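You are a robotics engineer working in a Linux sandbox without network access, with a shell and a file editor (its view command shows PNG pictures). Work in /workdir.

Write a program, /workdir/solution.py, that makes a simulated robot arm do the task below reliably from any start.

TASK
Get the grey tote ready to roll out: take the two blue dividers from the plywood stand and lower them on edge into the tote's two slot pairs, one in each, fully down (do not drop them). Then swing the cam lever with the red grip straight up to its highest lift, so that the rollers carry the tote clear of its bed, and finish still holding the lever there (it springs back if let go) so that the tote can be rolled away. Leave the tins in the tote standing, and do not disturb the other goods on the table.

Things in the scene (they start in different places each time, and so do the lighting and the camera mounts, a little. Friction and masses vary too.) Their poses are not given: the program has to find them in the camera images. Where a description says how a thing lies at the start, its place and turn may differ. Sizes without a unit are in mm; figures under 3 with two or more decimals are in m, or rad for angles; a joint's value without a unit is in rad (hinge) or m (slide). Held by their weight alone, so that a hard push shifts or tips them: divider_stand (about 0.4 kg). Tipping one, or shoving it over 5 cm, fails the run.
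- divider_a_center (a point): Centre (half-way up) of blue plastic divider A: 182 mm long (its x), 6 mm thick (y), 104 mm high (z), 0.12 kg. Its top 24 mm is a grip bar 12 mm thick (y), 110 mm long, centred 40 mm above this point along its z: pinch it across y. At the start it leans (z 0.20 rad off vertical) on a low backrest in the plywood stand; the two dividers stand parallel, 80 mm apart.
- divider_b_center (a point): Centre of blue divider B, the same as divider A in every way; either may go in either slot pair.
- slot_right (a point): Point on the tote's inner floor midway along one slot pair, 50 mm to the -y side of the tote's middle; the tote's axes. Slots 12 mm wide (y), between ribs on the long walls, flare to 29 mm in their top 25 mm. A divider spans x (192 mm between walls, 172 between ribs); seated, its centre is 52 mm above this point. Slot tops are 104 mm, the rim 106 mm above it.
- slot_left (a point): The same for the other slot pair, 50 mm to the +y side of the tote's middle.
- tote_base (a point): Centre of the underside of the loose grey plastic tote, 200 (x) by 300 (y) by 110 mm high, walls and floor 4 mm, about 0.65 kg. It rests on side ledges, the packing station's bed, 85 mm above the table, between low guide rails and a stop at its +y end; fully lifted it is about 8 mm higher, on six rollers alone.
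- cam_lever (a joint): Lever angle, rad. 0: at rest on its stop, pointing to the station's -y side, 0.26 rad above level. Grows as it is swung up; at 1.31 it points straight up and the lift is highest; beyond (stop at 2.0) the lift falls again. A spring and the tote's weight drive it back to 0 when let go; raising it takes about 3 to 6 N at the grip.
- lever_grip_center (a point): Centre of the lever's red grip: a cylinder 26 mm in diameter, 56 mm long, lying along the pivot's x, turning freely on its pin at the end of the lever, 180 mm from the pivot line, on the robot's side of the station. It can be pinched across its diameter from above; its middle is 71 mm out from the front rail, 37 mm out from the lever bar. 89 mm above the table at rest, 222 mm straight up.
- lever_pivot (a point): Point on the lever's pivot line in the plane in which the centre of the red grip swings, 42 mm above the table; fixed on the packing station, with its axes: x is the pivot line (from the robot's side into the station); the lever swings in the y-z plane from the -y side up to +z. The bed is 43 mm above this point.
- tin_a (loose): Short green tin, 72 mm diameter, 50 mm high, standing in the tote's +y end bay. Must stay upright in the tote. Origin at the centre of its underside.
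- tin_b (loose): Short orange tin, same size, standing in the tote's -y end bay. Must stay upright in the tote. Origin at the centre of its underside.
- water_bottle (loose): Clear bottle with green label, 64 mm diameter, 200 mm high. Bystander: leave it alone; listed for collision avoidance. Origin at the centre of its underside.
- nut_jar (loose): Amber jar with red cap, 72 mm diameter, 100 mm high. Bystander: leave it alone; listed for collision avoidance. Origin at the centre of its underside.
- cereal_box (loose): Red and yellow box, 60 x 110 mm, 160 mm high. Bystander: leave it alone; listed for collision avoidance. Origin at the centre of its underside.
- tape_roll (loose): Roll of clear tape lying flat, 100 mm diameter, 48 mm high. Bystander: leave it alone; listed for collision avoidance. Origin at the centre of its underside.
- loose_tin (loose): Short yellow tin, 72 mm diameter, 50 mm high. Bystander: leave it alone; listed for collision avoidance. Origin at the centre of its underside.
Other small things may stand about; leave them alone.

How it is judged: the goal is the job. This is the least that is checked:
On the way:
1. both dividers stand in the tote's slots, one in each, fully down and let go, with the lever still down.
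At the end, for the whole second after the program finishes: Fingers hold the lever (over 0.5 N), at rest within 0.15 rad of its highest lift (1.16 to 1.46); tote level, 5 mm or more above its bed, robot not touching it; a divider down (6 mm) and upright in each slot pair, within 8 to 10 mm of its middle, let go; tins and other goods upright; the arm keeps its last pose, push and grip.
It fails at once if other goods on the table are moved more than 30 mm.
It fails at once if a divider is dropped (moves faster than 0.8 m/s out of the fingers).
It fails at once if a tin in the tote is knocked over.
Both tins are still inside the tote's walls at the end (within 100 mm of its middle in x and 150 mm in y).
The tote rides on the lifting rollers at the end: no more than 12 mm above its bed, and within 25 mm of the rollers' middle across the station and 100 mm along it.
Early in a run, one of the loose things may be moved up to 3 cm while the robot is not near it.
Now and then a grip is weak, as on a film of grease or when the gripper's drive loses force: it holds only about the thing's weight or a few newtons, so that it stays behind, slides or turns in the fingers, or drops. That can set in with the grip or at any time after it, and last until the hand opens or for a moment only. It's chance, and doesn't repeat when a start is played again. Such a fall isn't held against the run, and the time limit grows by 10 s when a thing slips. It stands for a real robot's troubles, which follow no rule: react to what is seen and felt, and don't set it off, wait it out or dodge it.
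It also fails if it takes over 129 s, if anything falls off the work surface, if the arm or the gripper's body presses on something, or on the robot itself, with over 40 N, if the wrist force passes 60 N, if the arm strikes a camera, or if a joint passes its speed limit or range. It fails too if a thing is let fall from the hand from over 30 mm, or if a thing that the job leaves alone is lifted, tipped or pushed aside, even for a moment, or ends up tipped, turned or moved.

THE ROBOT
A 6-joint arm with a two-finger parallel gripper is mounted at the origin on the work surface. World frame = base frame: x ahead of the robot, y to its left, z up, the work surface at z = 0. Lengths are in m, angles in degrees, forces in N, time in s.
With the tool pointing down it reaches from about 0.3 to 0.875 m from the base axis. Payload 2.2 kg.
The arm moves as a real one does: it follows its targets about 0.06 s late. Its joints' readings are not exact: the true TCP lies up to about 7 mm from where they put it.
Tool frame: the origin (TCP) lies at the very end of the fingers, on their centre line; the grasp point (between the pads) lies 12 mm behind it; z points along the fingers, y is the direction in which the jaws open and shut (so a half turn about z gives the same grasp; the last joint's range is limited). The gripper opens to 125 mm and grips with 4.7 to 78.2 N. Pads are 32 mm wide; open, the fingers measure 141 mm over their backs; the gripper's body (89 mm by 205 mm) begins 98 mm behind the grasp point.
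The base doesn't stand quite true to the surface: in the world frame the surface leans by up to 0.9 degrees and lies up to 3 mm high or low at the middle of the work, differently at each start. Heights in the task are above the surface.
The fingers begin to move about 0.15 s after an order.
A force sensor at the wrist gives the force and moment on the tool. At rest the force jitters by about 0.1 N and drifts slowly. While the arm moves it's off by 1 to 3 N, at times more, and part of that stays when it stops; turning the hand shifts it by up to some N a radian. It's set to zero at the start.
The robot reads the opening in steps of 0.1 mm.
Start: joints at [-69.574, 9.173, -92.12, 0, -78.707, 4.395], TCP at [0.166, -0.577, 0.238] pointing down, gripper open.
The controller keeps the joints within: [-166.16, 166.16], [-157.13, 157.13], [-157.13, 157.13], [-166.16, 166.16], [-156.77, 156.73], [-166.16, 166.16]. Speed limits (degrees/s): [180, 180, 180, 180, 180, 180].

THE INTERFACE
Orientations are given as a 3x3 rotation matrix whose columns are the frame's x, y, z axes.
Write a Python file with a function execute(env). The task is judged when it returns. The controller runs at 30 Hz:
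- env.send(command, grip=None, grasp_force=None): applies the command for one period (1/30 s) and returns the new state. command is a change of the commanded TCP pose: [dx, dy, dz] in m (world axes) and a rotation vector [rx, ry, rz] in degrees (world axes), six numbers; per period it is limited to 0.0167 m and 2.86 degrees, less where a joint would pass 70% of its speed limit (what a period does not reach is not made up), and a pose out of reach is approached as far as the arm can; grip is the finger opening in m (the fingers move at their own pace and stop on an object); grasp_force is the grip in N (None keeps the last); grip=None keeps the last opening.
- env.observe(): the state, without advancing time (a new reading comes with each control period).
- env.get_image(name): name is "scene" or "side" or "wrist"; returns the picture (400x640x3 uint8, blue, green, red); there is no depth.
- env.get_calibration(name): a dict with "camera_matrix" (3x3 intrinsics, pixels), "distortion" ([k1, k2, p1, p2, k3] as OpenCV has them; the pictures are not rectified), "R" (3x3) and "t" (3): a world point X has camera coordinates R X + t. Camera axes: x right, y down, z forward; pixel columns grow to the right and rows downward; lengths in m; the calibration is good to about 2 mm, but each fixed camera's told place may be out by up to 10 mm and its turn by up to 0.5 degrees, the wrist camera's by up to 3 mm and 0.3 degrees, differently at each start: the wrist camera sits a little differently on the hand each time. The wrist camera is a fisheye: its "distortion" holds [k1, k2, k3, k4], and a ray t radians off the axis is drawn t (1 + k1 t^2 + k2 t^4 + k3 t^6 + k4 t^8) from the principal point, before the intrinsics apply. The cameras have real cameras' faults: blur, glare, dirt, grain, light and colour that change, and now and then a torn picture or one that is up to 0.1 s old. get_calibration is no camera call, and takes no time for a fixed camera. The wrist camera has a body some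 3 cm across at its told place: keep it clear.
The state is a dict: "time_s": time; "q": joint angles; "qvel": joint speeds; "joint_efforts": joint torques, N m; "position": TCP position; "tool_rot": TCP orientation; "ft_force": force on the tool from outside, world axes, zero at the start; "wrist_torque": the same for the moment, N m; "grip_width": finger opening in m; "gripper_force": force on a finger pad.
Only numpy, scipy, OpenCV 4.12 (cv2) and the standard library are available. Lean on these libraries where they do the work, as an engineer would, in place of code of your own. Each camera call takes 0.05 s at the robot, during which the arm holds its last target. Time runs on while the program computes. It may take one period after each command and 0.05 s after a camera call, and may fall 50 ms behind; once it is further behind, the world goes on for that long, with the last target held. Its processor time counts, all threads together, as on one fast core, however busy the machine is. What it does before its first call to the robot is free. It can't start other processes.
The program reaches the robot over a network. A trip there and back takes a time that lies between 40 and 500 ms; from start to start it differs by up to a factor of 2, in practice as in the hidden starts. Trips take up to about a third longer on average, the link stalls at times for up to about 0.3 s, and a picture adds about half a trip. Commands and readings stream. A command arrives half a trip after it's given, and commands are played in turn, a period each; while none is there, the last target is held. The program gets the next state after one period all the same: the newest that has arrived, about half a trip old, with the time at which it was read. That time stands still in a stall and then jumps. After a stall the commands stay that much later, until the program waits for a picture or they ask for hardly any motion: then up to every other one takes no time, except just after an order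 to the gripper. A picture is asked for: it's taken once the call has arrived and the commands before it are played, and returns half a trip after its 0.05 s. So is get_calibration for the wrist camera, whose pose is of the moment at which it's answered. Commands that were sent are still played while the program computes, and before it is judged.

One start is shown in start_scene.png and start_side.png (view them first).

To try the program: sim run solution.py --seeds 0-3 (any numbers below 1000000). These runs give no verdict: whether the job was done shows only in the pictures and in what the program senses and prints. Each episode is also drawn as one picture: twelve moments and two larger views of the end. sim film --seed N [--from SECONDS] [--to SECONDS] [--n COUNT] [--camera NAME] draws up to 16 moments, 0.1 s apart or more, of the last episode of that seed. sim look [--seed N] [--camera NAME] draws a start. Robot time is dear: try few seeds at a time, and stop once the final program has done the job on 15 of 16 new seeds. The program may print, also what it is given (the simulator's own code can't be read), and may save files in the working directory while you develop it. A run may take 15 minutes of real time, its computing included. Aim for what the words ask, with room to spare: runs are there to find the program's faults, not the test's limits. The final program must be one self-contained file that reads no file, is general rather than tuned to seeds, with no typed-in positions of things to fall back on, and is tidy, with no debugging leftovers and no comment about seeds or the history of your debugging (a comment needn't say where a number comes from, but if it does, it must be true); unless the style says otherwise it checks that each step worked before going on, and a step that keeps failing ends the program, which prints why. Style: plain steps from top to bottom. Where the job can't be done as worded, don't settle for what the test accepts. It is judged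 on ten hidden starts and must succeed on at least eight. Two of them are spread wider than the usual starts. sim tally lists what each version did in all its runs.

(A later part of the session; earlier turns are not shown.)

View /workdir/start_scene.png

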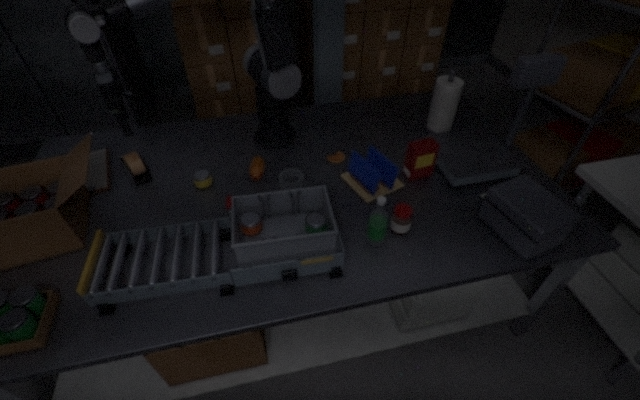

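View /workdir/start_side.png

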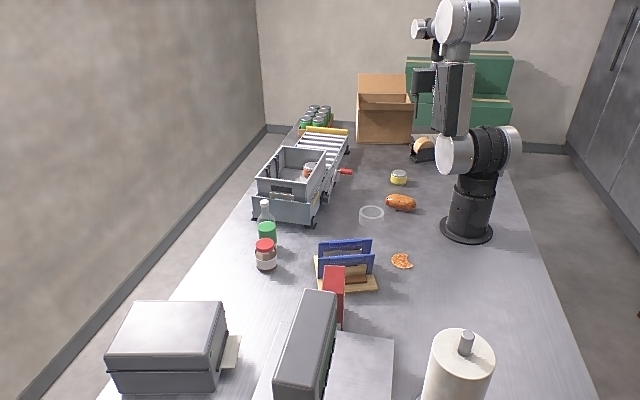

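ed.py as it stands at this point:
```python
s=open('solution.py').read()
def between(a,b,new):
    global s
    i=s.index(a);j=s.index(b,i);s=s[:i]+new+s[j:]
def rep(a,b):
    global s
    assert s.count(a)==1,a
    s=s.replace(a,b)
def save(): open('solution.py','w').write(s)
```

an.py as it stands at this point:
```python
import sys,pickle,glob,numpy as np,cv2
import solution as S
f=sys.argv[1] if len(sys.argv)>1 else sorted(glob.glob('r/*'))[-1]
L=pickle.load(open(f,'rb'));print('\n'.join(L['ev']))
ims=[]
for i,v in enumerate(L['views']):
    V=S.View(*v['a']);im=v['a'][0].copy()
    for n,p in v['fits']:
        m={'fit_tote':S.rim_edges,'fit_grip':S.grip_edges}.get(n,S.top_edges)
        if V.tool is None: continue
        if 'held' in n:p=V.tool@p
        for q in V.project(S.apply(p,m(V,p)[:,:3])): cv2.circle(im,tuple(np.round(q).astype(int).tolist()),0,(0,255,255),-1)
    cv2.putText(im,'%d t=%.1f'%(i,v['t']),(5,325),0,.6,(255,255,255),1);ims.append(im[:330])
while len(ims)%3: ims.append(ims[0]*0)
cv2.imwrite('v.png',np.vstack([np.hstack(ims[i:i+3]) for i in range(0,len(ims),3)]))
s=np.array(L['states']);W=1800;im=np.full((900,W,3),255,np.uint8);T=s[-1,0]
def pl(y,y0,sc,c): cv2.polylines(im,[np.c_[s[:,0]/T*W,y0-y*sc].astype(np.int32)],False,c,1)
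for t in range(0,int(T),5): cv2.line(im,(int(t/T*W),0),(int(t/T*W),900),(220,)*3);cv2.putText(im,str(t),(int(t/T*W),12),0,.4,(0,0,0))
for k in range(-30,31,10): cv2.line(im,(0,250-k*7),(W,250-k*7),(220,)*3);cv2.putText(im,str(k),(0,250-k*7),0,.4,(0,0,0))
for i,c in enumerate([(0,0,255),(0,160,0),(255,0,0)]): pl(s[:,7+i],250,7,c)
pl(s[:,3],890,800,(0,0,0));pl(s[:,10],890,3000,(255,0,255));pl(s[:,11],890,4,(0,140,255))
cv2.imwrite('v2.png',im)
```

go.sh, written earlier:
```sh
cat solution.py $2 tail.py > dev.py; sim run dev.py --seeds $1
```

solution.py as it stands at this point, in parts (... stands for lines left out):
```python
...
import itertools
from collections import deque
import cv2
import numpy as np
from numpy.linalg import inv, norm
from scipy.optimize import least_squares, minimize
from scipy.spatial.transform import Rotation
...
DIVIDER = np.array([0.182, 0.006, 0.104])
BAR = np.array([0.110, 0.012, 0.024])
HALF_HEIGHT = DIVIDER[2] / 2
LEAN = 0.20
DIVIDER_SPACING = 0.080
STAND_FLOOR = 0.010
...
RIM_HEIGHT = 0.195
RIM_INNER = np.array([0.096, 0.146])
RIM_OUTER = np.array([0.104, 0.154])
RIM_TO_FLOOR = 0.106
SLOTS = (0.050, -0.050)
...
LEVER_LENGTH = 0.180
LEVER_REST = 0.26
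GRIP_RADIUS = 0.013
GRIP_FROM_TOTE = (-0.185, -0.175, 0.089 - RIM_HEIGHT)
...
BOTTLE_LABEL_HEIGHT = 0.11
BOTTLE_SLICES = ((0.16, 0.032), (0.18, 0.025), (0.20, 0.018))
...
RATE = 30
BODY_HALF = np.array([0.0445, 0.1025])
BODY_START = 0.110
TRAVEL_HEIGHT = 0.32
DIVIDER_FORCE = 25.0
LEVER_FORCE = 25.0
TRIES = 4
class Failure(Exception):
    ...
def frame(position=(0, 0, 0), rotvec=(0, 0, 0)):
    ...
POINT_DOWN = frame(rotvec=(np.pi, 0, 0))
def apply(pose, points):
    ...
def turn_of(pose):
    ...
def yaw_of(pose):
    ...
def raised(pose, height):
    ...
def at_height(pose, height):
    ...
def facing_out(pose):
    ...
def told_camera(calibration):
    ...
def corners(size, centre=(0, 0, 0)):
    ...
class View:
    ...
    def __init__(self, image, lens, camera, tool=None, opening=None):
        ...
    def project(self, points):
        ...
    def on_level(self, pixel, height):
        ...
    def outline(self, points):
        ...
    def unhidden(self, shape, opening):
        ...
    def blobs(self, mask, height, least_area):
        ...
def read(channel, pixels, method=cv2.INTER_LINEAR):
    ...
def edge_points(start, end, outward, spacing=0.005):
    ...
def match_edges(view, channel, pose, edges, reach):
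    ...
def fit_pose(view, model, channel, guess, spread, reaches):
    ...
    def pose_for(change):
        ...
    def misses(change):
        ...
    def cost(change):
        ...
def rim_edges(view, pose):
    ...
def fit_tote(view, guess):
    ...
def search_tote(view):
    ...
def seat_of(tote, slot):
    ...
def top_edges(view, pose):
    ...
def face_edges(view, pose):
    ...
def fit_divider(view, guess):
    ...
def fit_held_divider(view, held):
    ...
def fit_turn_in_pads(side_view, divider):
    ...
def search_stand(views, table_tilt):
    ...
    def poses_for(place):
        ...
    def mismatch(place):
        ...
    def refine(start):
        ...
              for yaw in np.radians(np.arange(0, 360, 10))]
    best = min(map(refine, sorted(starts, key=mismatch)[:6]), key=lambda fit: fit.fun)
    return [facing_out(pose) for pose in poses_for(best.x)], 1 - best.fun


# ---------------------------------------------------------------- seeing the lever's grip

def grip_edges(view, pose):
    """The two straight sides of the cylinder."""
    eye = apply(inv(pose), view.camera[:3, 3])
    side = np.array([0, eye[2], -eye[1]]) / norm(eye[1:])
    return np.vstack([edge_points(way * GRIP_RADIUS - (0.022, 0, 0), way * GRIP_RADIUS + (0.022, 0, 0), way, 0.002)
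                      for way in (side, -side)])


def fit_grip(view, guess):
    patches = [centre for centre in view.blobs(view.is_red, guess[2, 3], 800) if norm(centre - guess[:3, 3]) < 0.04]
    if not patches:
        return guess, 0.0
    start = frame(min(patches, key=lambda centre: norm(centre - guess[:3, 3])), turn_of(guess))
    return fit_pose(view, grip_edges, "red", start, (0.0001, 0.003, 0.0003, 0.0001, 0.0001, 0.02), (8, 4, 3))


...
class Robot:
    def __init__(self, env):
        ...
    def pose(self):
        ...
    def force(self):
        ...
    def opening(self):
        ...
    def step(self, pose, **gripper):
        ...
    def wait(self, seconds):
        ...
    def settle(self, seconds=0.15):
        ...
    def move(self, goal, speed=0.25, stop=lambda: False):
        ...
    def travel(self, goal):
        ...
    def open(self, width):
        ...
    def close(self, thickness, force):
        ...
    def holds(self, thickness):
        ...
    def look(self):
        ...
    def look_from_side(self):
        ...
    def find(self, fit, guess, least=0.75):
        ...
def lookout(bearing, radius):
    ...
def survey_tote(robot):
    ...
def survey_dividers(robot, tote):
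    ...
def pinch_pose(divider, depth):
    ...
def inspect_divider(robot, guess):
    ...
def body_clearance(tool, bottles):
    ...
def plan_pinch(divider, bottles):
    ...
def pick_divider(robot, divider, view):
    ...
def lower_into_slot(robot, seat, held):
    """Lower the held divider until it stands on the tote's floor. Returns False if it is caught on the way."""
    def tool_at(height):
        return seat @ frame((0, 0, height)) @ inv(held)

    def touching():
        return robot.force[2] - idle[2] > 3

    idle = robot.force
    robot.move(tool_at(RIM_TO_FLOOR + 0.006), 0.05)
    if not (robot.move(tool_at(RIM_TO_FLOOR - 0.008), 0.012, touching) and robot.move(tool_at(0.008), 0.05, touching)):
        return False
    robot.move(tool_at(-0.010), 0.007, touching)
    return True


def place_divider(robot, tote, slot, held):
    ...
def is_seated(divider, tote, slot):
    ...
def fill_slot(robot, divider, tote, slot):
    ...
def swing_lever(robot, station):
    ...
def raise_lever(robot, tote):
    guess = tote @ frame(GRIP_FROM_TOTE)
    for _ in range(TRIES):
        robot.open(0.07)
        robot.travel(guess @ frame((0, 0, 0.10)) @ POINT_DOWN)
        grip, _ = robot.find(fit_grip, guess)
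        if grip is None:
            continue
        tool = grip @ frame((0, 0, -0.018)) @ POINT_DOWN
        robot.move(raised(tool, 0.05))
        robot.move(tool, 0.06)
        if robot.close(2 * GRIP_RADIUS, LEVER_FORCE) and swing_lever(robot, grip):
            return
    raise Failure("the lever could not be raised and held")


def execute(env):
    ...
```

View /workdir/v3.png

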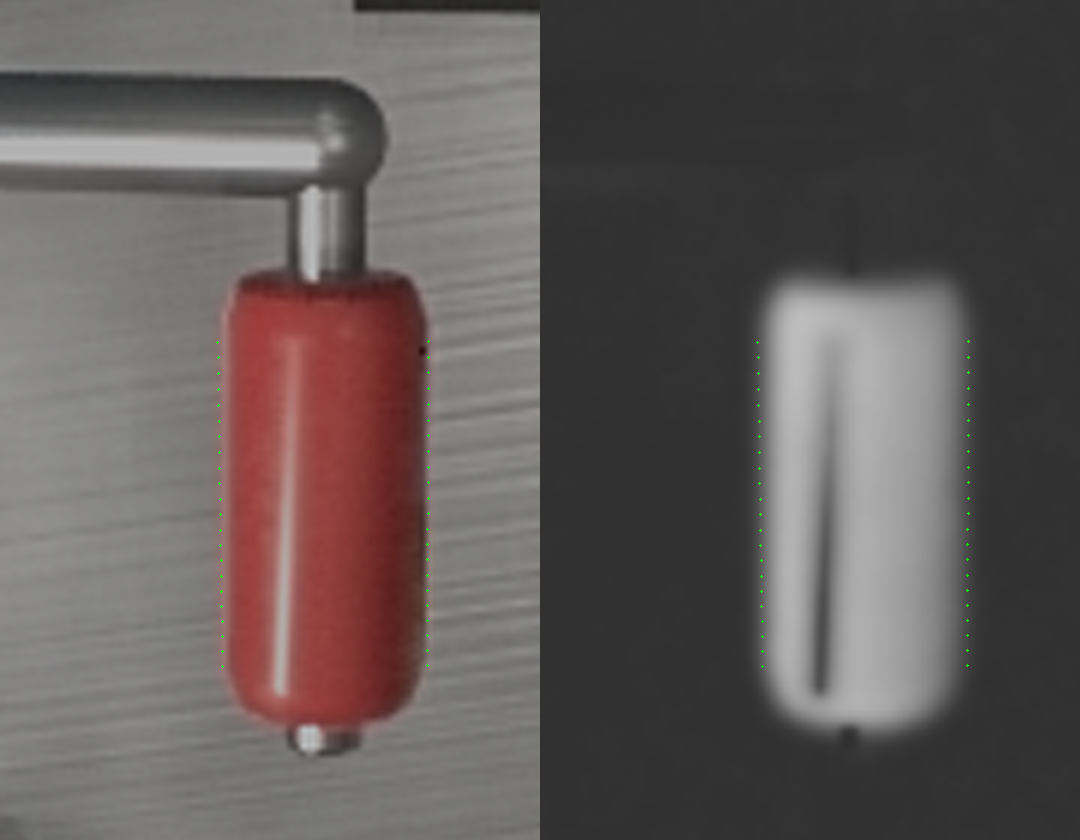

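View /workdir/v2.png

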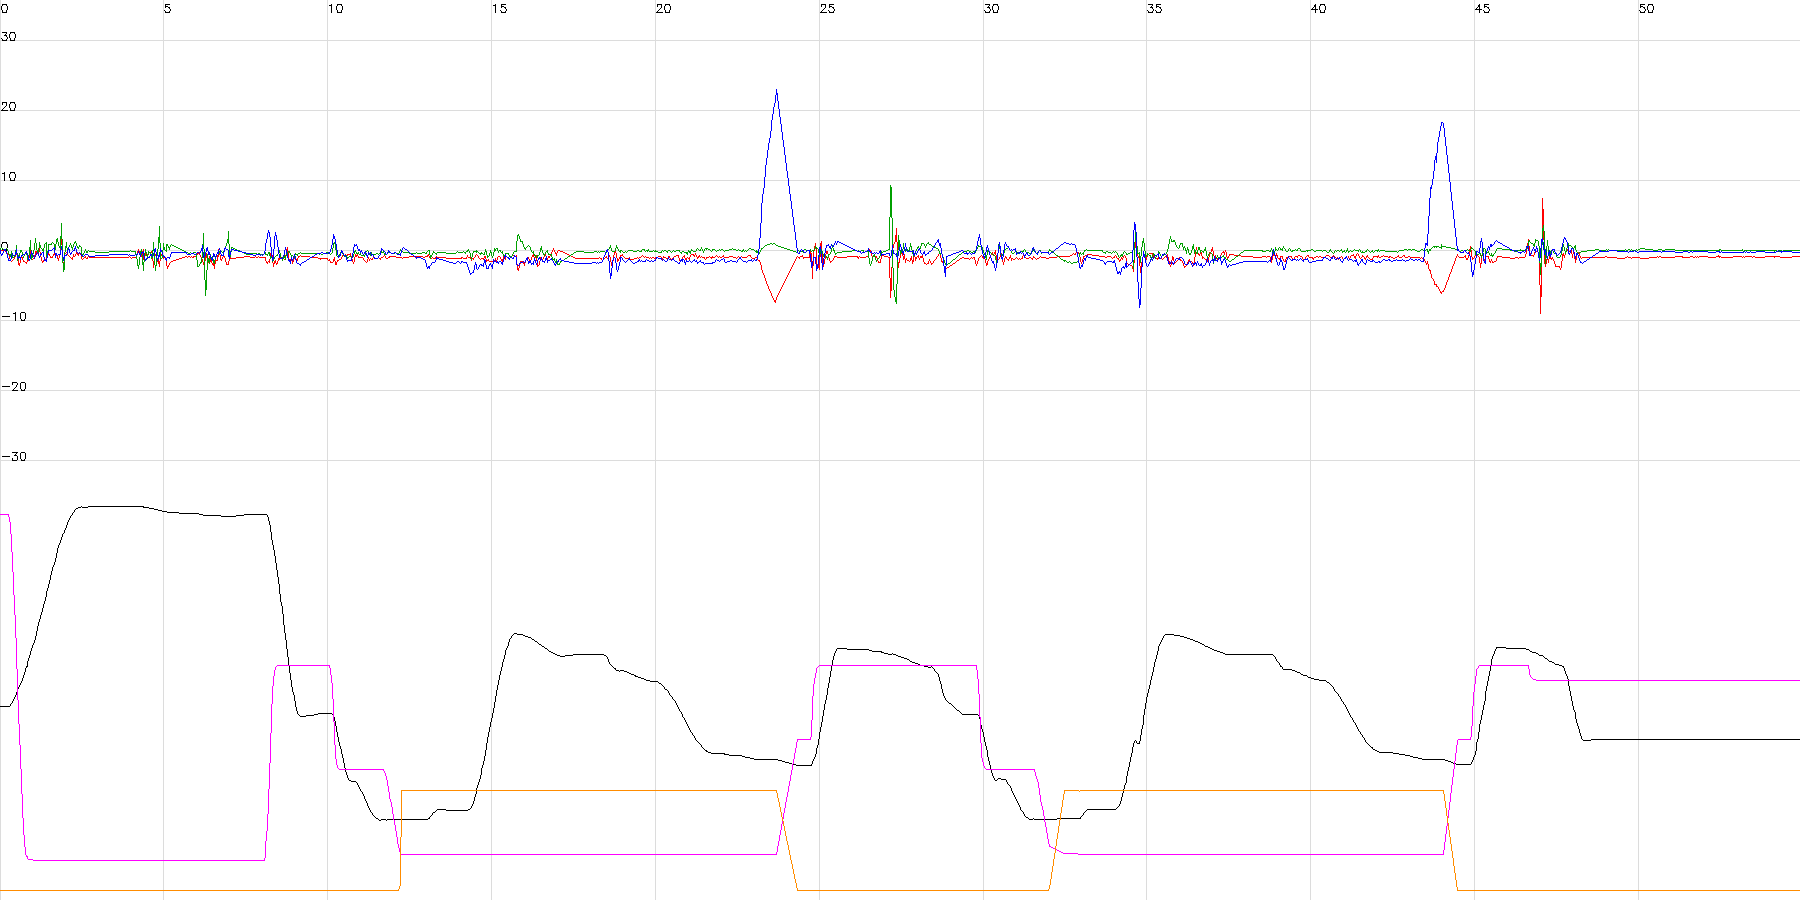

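```bash
cd /workdir; python3 - <<'E'
from ed import *
between("def grip_edges","def fit_grip",'''def grip_edges(view, pose):
    """The two straight sides of the cylinder, whose red fades just inside the true outline."""
    eye = apply(inv(pose), view.camera[:3, 3])
    side = np.array([0, eye[2], -eye[1]]) / norm(eye[1:]) * (GRIP_RADIUS - 0.0008)
    return np.vstack([edge_points(way - (0.018, 0, 0), way + (0.018, 0, 0), way / norm(way), 0.002)
                      for way in (side, -side)])


''')
rep("robot.find(fit_grip, guess)","robot.find(fit_grip, guess, 0.5)")
rep('''    robot.move(tool_at(-0.010), 0.007, touching)
''','''    if not robot.move(tool_at(-0.010), 0.005, touching):
        robot.move(at_height(robot.target, robot.pose[2, 3]))  # take back what the delay added to the push
''')
save()
E
cat > sm.py <<'E'
import sys,pickle,numpy as np
for f in sys.argv[1:]:
    L=pickle.load(open(f,'rb'));print('==',f);print('\n'.join(e for e in L['ev'] if ' v0 fit_tote' not in e and 'clearance: inf' not in e))
E
sh go.sh 3-6 | tee o.txt; python3 sm.py $(grep -o 'r/.*pkl' o.txt)
```

```text
seed 3: ran (62.23 s, 0.54 s of it while the program computed)
  peaks (forces smoothed over 0.04 s; joint_speed as a share of its limit): {'wrist_N': 14.33, 'joint_speed': 0.38}
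  printed:
    Done: both dividers are seated and the lever is held up.
    r/21943422.pkl
seed 4: ran (59.88 s, 0.58 s of it while the program computed)
  peaks (forces smoothed over 0.04 s; joint_speed as a share of its limit): {'wrist_N': 15.13, 'joint_speed': 0.29}
  printed:
    Done: both dividers are seated and the lever is held up.
    r/21943510.pkl
seed 5: ran (60.09 s, 0.56 s of it while the program computed)
  peaks (forces smoothed over 0.04 s; joint_speed as a share of its limit): {'wrist_N': 13.6, 'joint_speed': 0.29}
  printed:
    Done: both dividers are seated and the lever is held up.
    r/21943547.pkl
seed 6: ran (64.08 s, 0.57 s of it while the program computed)
  peaks (forces smoothed over 0.04 s; joint_speed as a share of its limit): {'wrist_N': 16.31, 'joint_speed': 0.3}
  printed:
    Done: both dividers are seated and the lever is held up.
    r/21943935.pkl
seed 3 drawn, picture: /workdir/pics/film_12_3.png
seed 4 drawn, picture: /workdir/pics/film_12_4.png
seed 5 drawn, picture: /workdir/pics/film_12_5.png
seed 6 drawn, picture: /workdir/pics/film_12_6.png
4 run
== r/21943422.pkl
  3.9 v0 search_tote: 670.3 -64.6 188.6 0.1 -0.2 3.4 | 0.988
  7.9 v2 search_stand: 467.3 227.7 60.9 -11.3 -0.2 -19.6 | 494.1 303.0 61.1 -11.3 -0.2 -19.6 | 0.734
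 10.5 v3 fit_divider: 467.8 225.8 56.8 -11.3 -0.2 -19.5 | 1.000
 10.5 v3 body_clearance: 0.101
 10.5 v3 plan_pinch: 469.3 230.2 80.4 168.7 -0.2 -19.5 | 0.040 | 0.0 0.0 24.0 180.0 0.0 0.0
 14.9 v4 fit_held_divider: 0.4 -0.1 25.5 180.0 0.0 0.2 | 1.000
 14.9 v4 pick_divider: 0.4 0.0 25.5 180.0 0.0 0.2
 18.5 v5 fit_tote: 672.0 -66.2 189.7 0.1 -0.3 3.4 | 0.961
 19.0 v6 fit_turn_in_pads: -0.006 | 0.929
 19.1 v6 fit_held_divider: 0.4 -0.2 25.3 180.0 0.0 0.2 | 1.000
 25.1 v6 lower_into_slot: True
 27.7 v7 fit_divider: 670.0 -16.3 134.8 0.1 -0.3 3.6 | 1.000
 27.7 v7 fit_tote: 671.3 -66.6 188.9 0.2 -0.3 3.4 | 0.974
 27.7 v7 is_seated: True
 30.7 v8 fit_divider: 500.4 299.4 58.2 -11.3 -0.2 -19.5 | 1.000
 30.7 v8 plan_pinch: 501.9 303.8 81.8 168.7 -0.2 -19.5 | 0.040 | 0.0 0.0 24.0 -180.0 0.0 0.0
 35.0 v9 fit_held_divider: 0.2 0.3 24.5 180.0 0.0 0.0 | 0.981
 35.0 v9 pick_divider: 0.2 0.0 24.5 180.0 0.0 0.0
 39.2 v10 fit_tote: 671.0 -66.1 190.9 0.3 -0.4 3.5 | 0.989
 39.8 v11 fit_turn_in_pads: -0.004 | 1.000
 39.8 v11 fit_held_divider: 0.2 -0.2 25.6 180.0 0.0 0.1 | 1.000
 45.8 v11 lower_into_slot: True
 48.4 v12 fit_divider: 674.8 -115.7 135.2 0.3 -0.3 3.6 | 1.000
 48.4 v12 fit_tote: 670.4 -66.5 189.6 0.6 -0.4 3.5 | 0.980
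 48.4 v12 is_seated: True
 51.1 v13 fit_grip: 494.9 -250.5 82.7 0.3 -0.4 3.4 | 1.000
 60.6 v13 swing_lever: True
== r/21943510.pkl
  3.8 v0 search_tote: 624.2 -19.7 189.5 -0.1 0.6 -6.4 | 0.984
  7.6 v2 search_stand: 452.7 284.0 60.9 -11.4 0.6 2.6 | 449.0 364.0 61.0 -11.4 0.6 2.6 | 0.888
  9.6 v3 fit_divider: 464.0 282.0 59.7 -11.4 0.7 2.7 | 1.000
  9.6 v3 plan_pinch: 464.1 286.7 83.2 168.6 0.7 2.7 | 0.040 | 0.0 0.0 24.0 -180.0 0.0 0.0
 13.8 v4 fit_held_divider: 1.4 0.2 23.8 180.0 0.0 -0.1 | 1.000
 13.8 v4 pick_divider: 1.4 0.0 23.8 180.0 0.0 -0.1
 17.4 v5 fit_tote: 626.0 -20.8 190.6 -0.1 0.9 -6.4 | 0.926
 17.9 v6 fit_turn_in_pads: -0.045 | 0.815
 17.9 v6 fit_held_divider: 3.8 -0.1 27.6 180.0 2.6 -0.1 | 1.000
 23.7 v6 lower_into_slot: True
 26.1 v7 fit_divider: 628.2 28.8 136.8 -0.1 0.9 -6.4 | 0.992
 26.1 v7 fit_tote: 625.1 -20.7 190.1 -0.2 0.8 -6.4 | 0.966
 26.1 v7 is_seated: True
 29.2 v8 fit_divider: 452.5 362.0 60.3 -11.4 0.7 2.8 | 0.911
 29.2 v8 plan_pinch: 452.5 366.8 83.8 168.6 0.7 2.8 | 0.040 | 0.0 0.0 24.0 -180.0 0.0 0.0
 33.4 v9 fit_held_divider: 0.5 -0.1 25.0 180.0 0.0 -0.2 | 1.000
 33.4 v9 pick_divider: 0.5 0.0 25.0 180.0 0.0 -0.2
 37.6 v10 fit_tote: 624.3 -20.3 191.4 -0.1 0.8 -6.4 | 0.946
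 38.1 v11 fit_turn_in_pads: -0.002 | 1.000
 38.1 v11 fit_held_divider: 0.5 -0.1 24.6 180.0 0.0 -0.1 | 0.962
 43.9 v11 lower_into_slot: True
 46.3 v12 fit_divider: 617.8 -72.3 136.6 -0.1 0.8 -6.4 | 0.984
 46.4 v12 fit_tote: 623.6 -20.6 190.0 0.3 1.0 -6.3 | 0.984
 46.4 v12 is_seated: True
 48.9 v13 fit_grip: 414.0 -170.6 88.4 -0.1 0.8 -6.4 | 1.000
 58.3 v13 swing_lever: True
== r/21943547.pkl
  3.8 v0 search_tote: 701.2 -16.6 185.9 0.7 0.7 -2.8 | 0.964
  7.6 v2 search_stand: 470.0 223.6 60.7 -10.9 0.8 -15.3 | 491.1 300.8 61.4 -10.9 0.8 -15.3 | 0.827
 10.1 v3 fit_divider: 474.8 218.7 58.1 -10.9 0.7 -16.4 | 1.000
 10.1 v3 plan_pinch: 476.3 223.0 81.6 169.1 0.7 -16.4 | 0.040 | 0.0 -0.0 24.0 180.0 0.0 -0.0
 14.2 v4 fit_held_divider: 0.6 1.2 25.0 -180.0 -0.0 -0.0 | 0.981
 14.2 v4 pick_divider: 0.6 0.0 25.0 -180.0 -0.0 -0.0
 17.8 v5 fit_tote: 701.9 -16.6 186.2 0.7 0.3 -2.7 | 0.894
 18.2 v6 fit_turn_in_pads: -0.028 | 1.000
 18.2 v6 fit_held_divider: 0.7 -0.3 24.3 -180.0 -0.0 0.1 | 1.000
 24.1 v6 lower_into_slot: True
 26.6 v7 fit_divider: 704.2 34.7 132.4 0.7 0.4 -2.7 | 1.000
 26.6 v7 fit_tote: 701.2 -17.0 185.4 0.8 0.4 -2.8 | 0.972
 26.7 v7 is_seated: True
 29.5 v8 fit_divider: 491.3 298.9 60.1 -10.9 0.7 -16.3 | 0.935
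 29.5 v8 plan_pinch: 492.8 303.2 83.7 169.1 0.7 -16.3 | 0.040 | 0.0 -0.0 24.0 180.0 0.0 -0.0
 33.7 v9 fit_held_divider: 0.5 -0.4 25.8 180.0 0.0 0.0 | 0.992
 33.7 v9 pick_divider: 0.5 0.0 25.8 180.0 0.0 0.0
 37.8 v10 fit_tote: 701.5 -17.0 187.1 0.7 0.4 -2.7 | 0.908
 38.2 v11 fit_turn_in_pads: -0.011 | 1.000
 38.3 v11 fit_held_divider: 0.4 -0.0 23.5 180.0 0.0 0.1 | 1.000
 44.0 v11 lower_into_slot: True
 46.5 v12 fit_divider: 698.5 -69.2 131.2 0.6 0.4 -2.7 | 0.992
 46.5 v12 fit_tote: 700.5 -17.4 185.6 0.8 0.3 -2.8 | 0.990
 46.5 v12 is_seated: True
 49.1 v13 fit_grip: 505.5 -180.0 80.3 0.7 0.4 -2.5 | 1.000
 58.5 v13 swing_lever: True
== r/21943935.pkl
  4.0 v0 search_tote: 657.1 -20.8 191.7 0.2 0.9 -0.3 | 0.991
  8.1 v2 search_stand: 385.1 347.2 60.8 -11.2 0.9 1.6 | 382.9 427.2 61.2 -11.2 0.9 1.6 | 0.856
 10.2 v3 fit_divider: 391.3 341.7 65.6 -11.2 1.0 2.1 | 1.000
 10.2 v3 body_clearance: 0.044
 10.2 v3 plan_pinch: 391.5 346.4 89.2 168.8 1.0 2.1 | 0.040 | 0.0 0.0 24.0 180.0 0.0 0.0
 14.5 v4 fit_held_divider: 1.3 1.2 23.8 -180.0 0.0 -0.1 | 1.000
 14.5 v4 pick_divider: 1.3 0.0 23.8 -180.0 0.0 -0.1
 18.6 v5 fit_tote: 659.3 -21.1 193.3 0.1 0.9 -0.4 | 0.960
 19.2 v6 fit_turn_in_pads: -0.004 | 0.988
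 19.2 v6 fit_held_divider: 1.2 -0.1 23.4 -180.0 0.0 -0.0 | 1.000
 25.2 v6 lower_into_slot: True
 27.8 v7 fit_divider: 658.6 29.6 137.2 0.1 1.0 -0.4 | 0.919
 27.9 v7 fit_tote: 658.7 -21.2 192.2 -0.0 1.0 -0.5 | 0.879
 27.9 v7 is_seated: True
 31.4 v8 fit_divider: 387.8 423.4 66.3 -11.2 1.0 2.2 | 0.992
 31.4 v8 body_clearance: -0.013
 31.4 v8 body_clearance: -0.001
 31.4 v8 body_clearance: 0.013
 31.4 v8 plan_pinch: 388.8 413.4 103.3 180.0 1.0 2.2 | 0.081 | 0.0 -0.0 36.0 -180.0 0.0 0.0
 36.4 v9 fit_held_divider: -0.5 -0.1 35.9 -180.0 0.0 -0.1 | 1.000
 36.4 v9 pick_divider: -0.5 0.0 35.9 -180.0 0.0 -0.1
 41.0 v10 fit_tote: 658.6 -21.0 194.5 0.1 1.0 -0.3 | 0.888
 41.4 v11 fit_turn_in_pads: -0.024 | 0.976
 41.4 v11 fit_held_divider: -0.4 0.1 36.0 180.0 0.0 -0.1 | 0.981
 47.4 v11 lower_into_slot: True
 50.2 v12 fit_divider: 657.2 -71.0 138.9 0.1 1.0 -0.4 | 0.960
 50.2 v12 fit_tote: 657.8 -21.8 192.6 0.7 1.0 -0.4 | 0.978
 50.2 v12 is_seated: True
 52.9 v13 fit_grip: 460.8 -196.4 91.4 0.1 1.0 -0.9 | 1.000
 62.5 v13 swing_lever: True
```

View /workdir/pics/film_12_6.png

```bash
cd /workdir; python3 an.py r/21943935.pkl >/dev/null; python3 -c "
import pickle,cv2,numpy as np,solution as S
ims=[]
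for f,i in (('21943510',6),('21943510',11),('21943547',6),('21943935',11),('21943422',6),('21943422',11)):
  L=pickle.load(open('r/%s.pkl'%f,'rb'));v=L['views'][i];V=S.View(*v['a']);w=L['views'][i-1];f=6
  p=w['a'][3]@S.frame((0,0,.025 if i!=11 or ims.__len__()!=3 else .036))@S.POINT_DOWN
  p2,q=S.fit_pose(V,S.face_edges,'blue',p,(0.02, 0.02, 0.02, 0.001, 0.3, 0.001), (12, 12, 8, 4, 3, 2))
  print((S.inv(p)@p2)[:3,3],S.turn_of(S.inv(p)@p2),q,V.camera[:3,3])
  im=cv2.resize(v['a'][0],None,fx=f,fy=f,interpolation=2)
  for q in V.project(S.apply(p2,S.face_edges(V,p)[:,:3])): cv2.circle(im,tuple(np.round((q+.5)*f-.5).astype(int).tolist()),1,(0,255,0),-1)
  x,y=V.project(p[None,:3,3])[0].astype(int);ims.append(im[(y-40)*f:(y+40)*f,(x-45)*f:(x+45)*f])
cv2.imwrite('v3.png',np.vstack([np.hstack(ims[:3]),np.hstack(ims[3:])]))"
```

View /workdir/v3.png

View /workdir/v2.png

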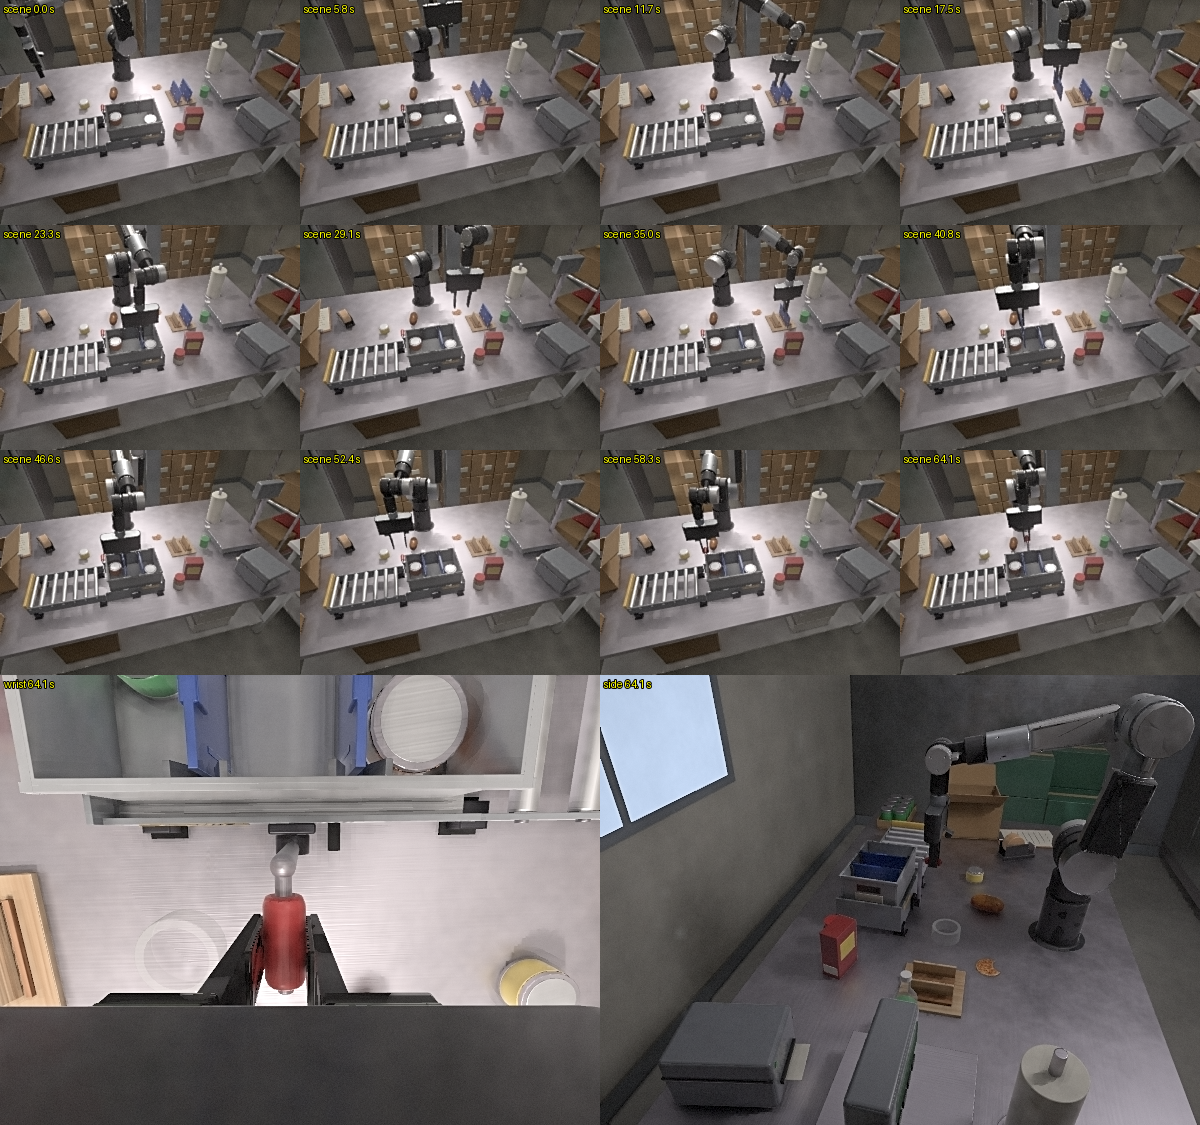

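```text
[-0.01220527  0.05223241  0.02490495] [-2.26044597e-05 -1.01804911e-01  2.09259139e-05] 0.7793764988009592 [0.3229182  1.33513571 0.93087566]
[ 0.00340905 -0.01768889 -0.00538975] [-9.23922077e-05 -7.54894405e-04  1.42929868e-05] 1.0 [0.3229182  1.33513571 0.93087566]
[0.00176552 0.00480519 0.00786988] [ 1.09965380e-04 -2.58269991e-02 -9.43619336e-05] 1.0 [0.28035273 1.3455092  0.93744026]
[-0.00338734 -0.00100165  0.0096578 ] [-1.04420066e-04 -2.38134033e-02  5.37285234e-05] 0.9761904761904762 [0.30793985 1.34919428 0.92437888]
[ 0.01174356 -0.03035512  0.00407109] [ 3.05575428e-05 -8.70646341e-03 -4.14869457e-05] 0.9285714285714286 [0.26562352 1.37107745 0.9006998 ]
[ 0.00789814 -0.02263803  0.00943219] [ 5.01175390e-05 -4.40168179e-03 -6.78345348e-05] 1.0 [0.26562352 1.37107745 0.9006998 ]
```

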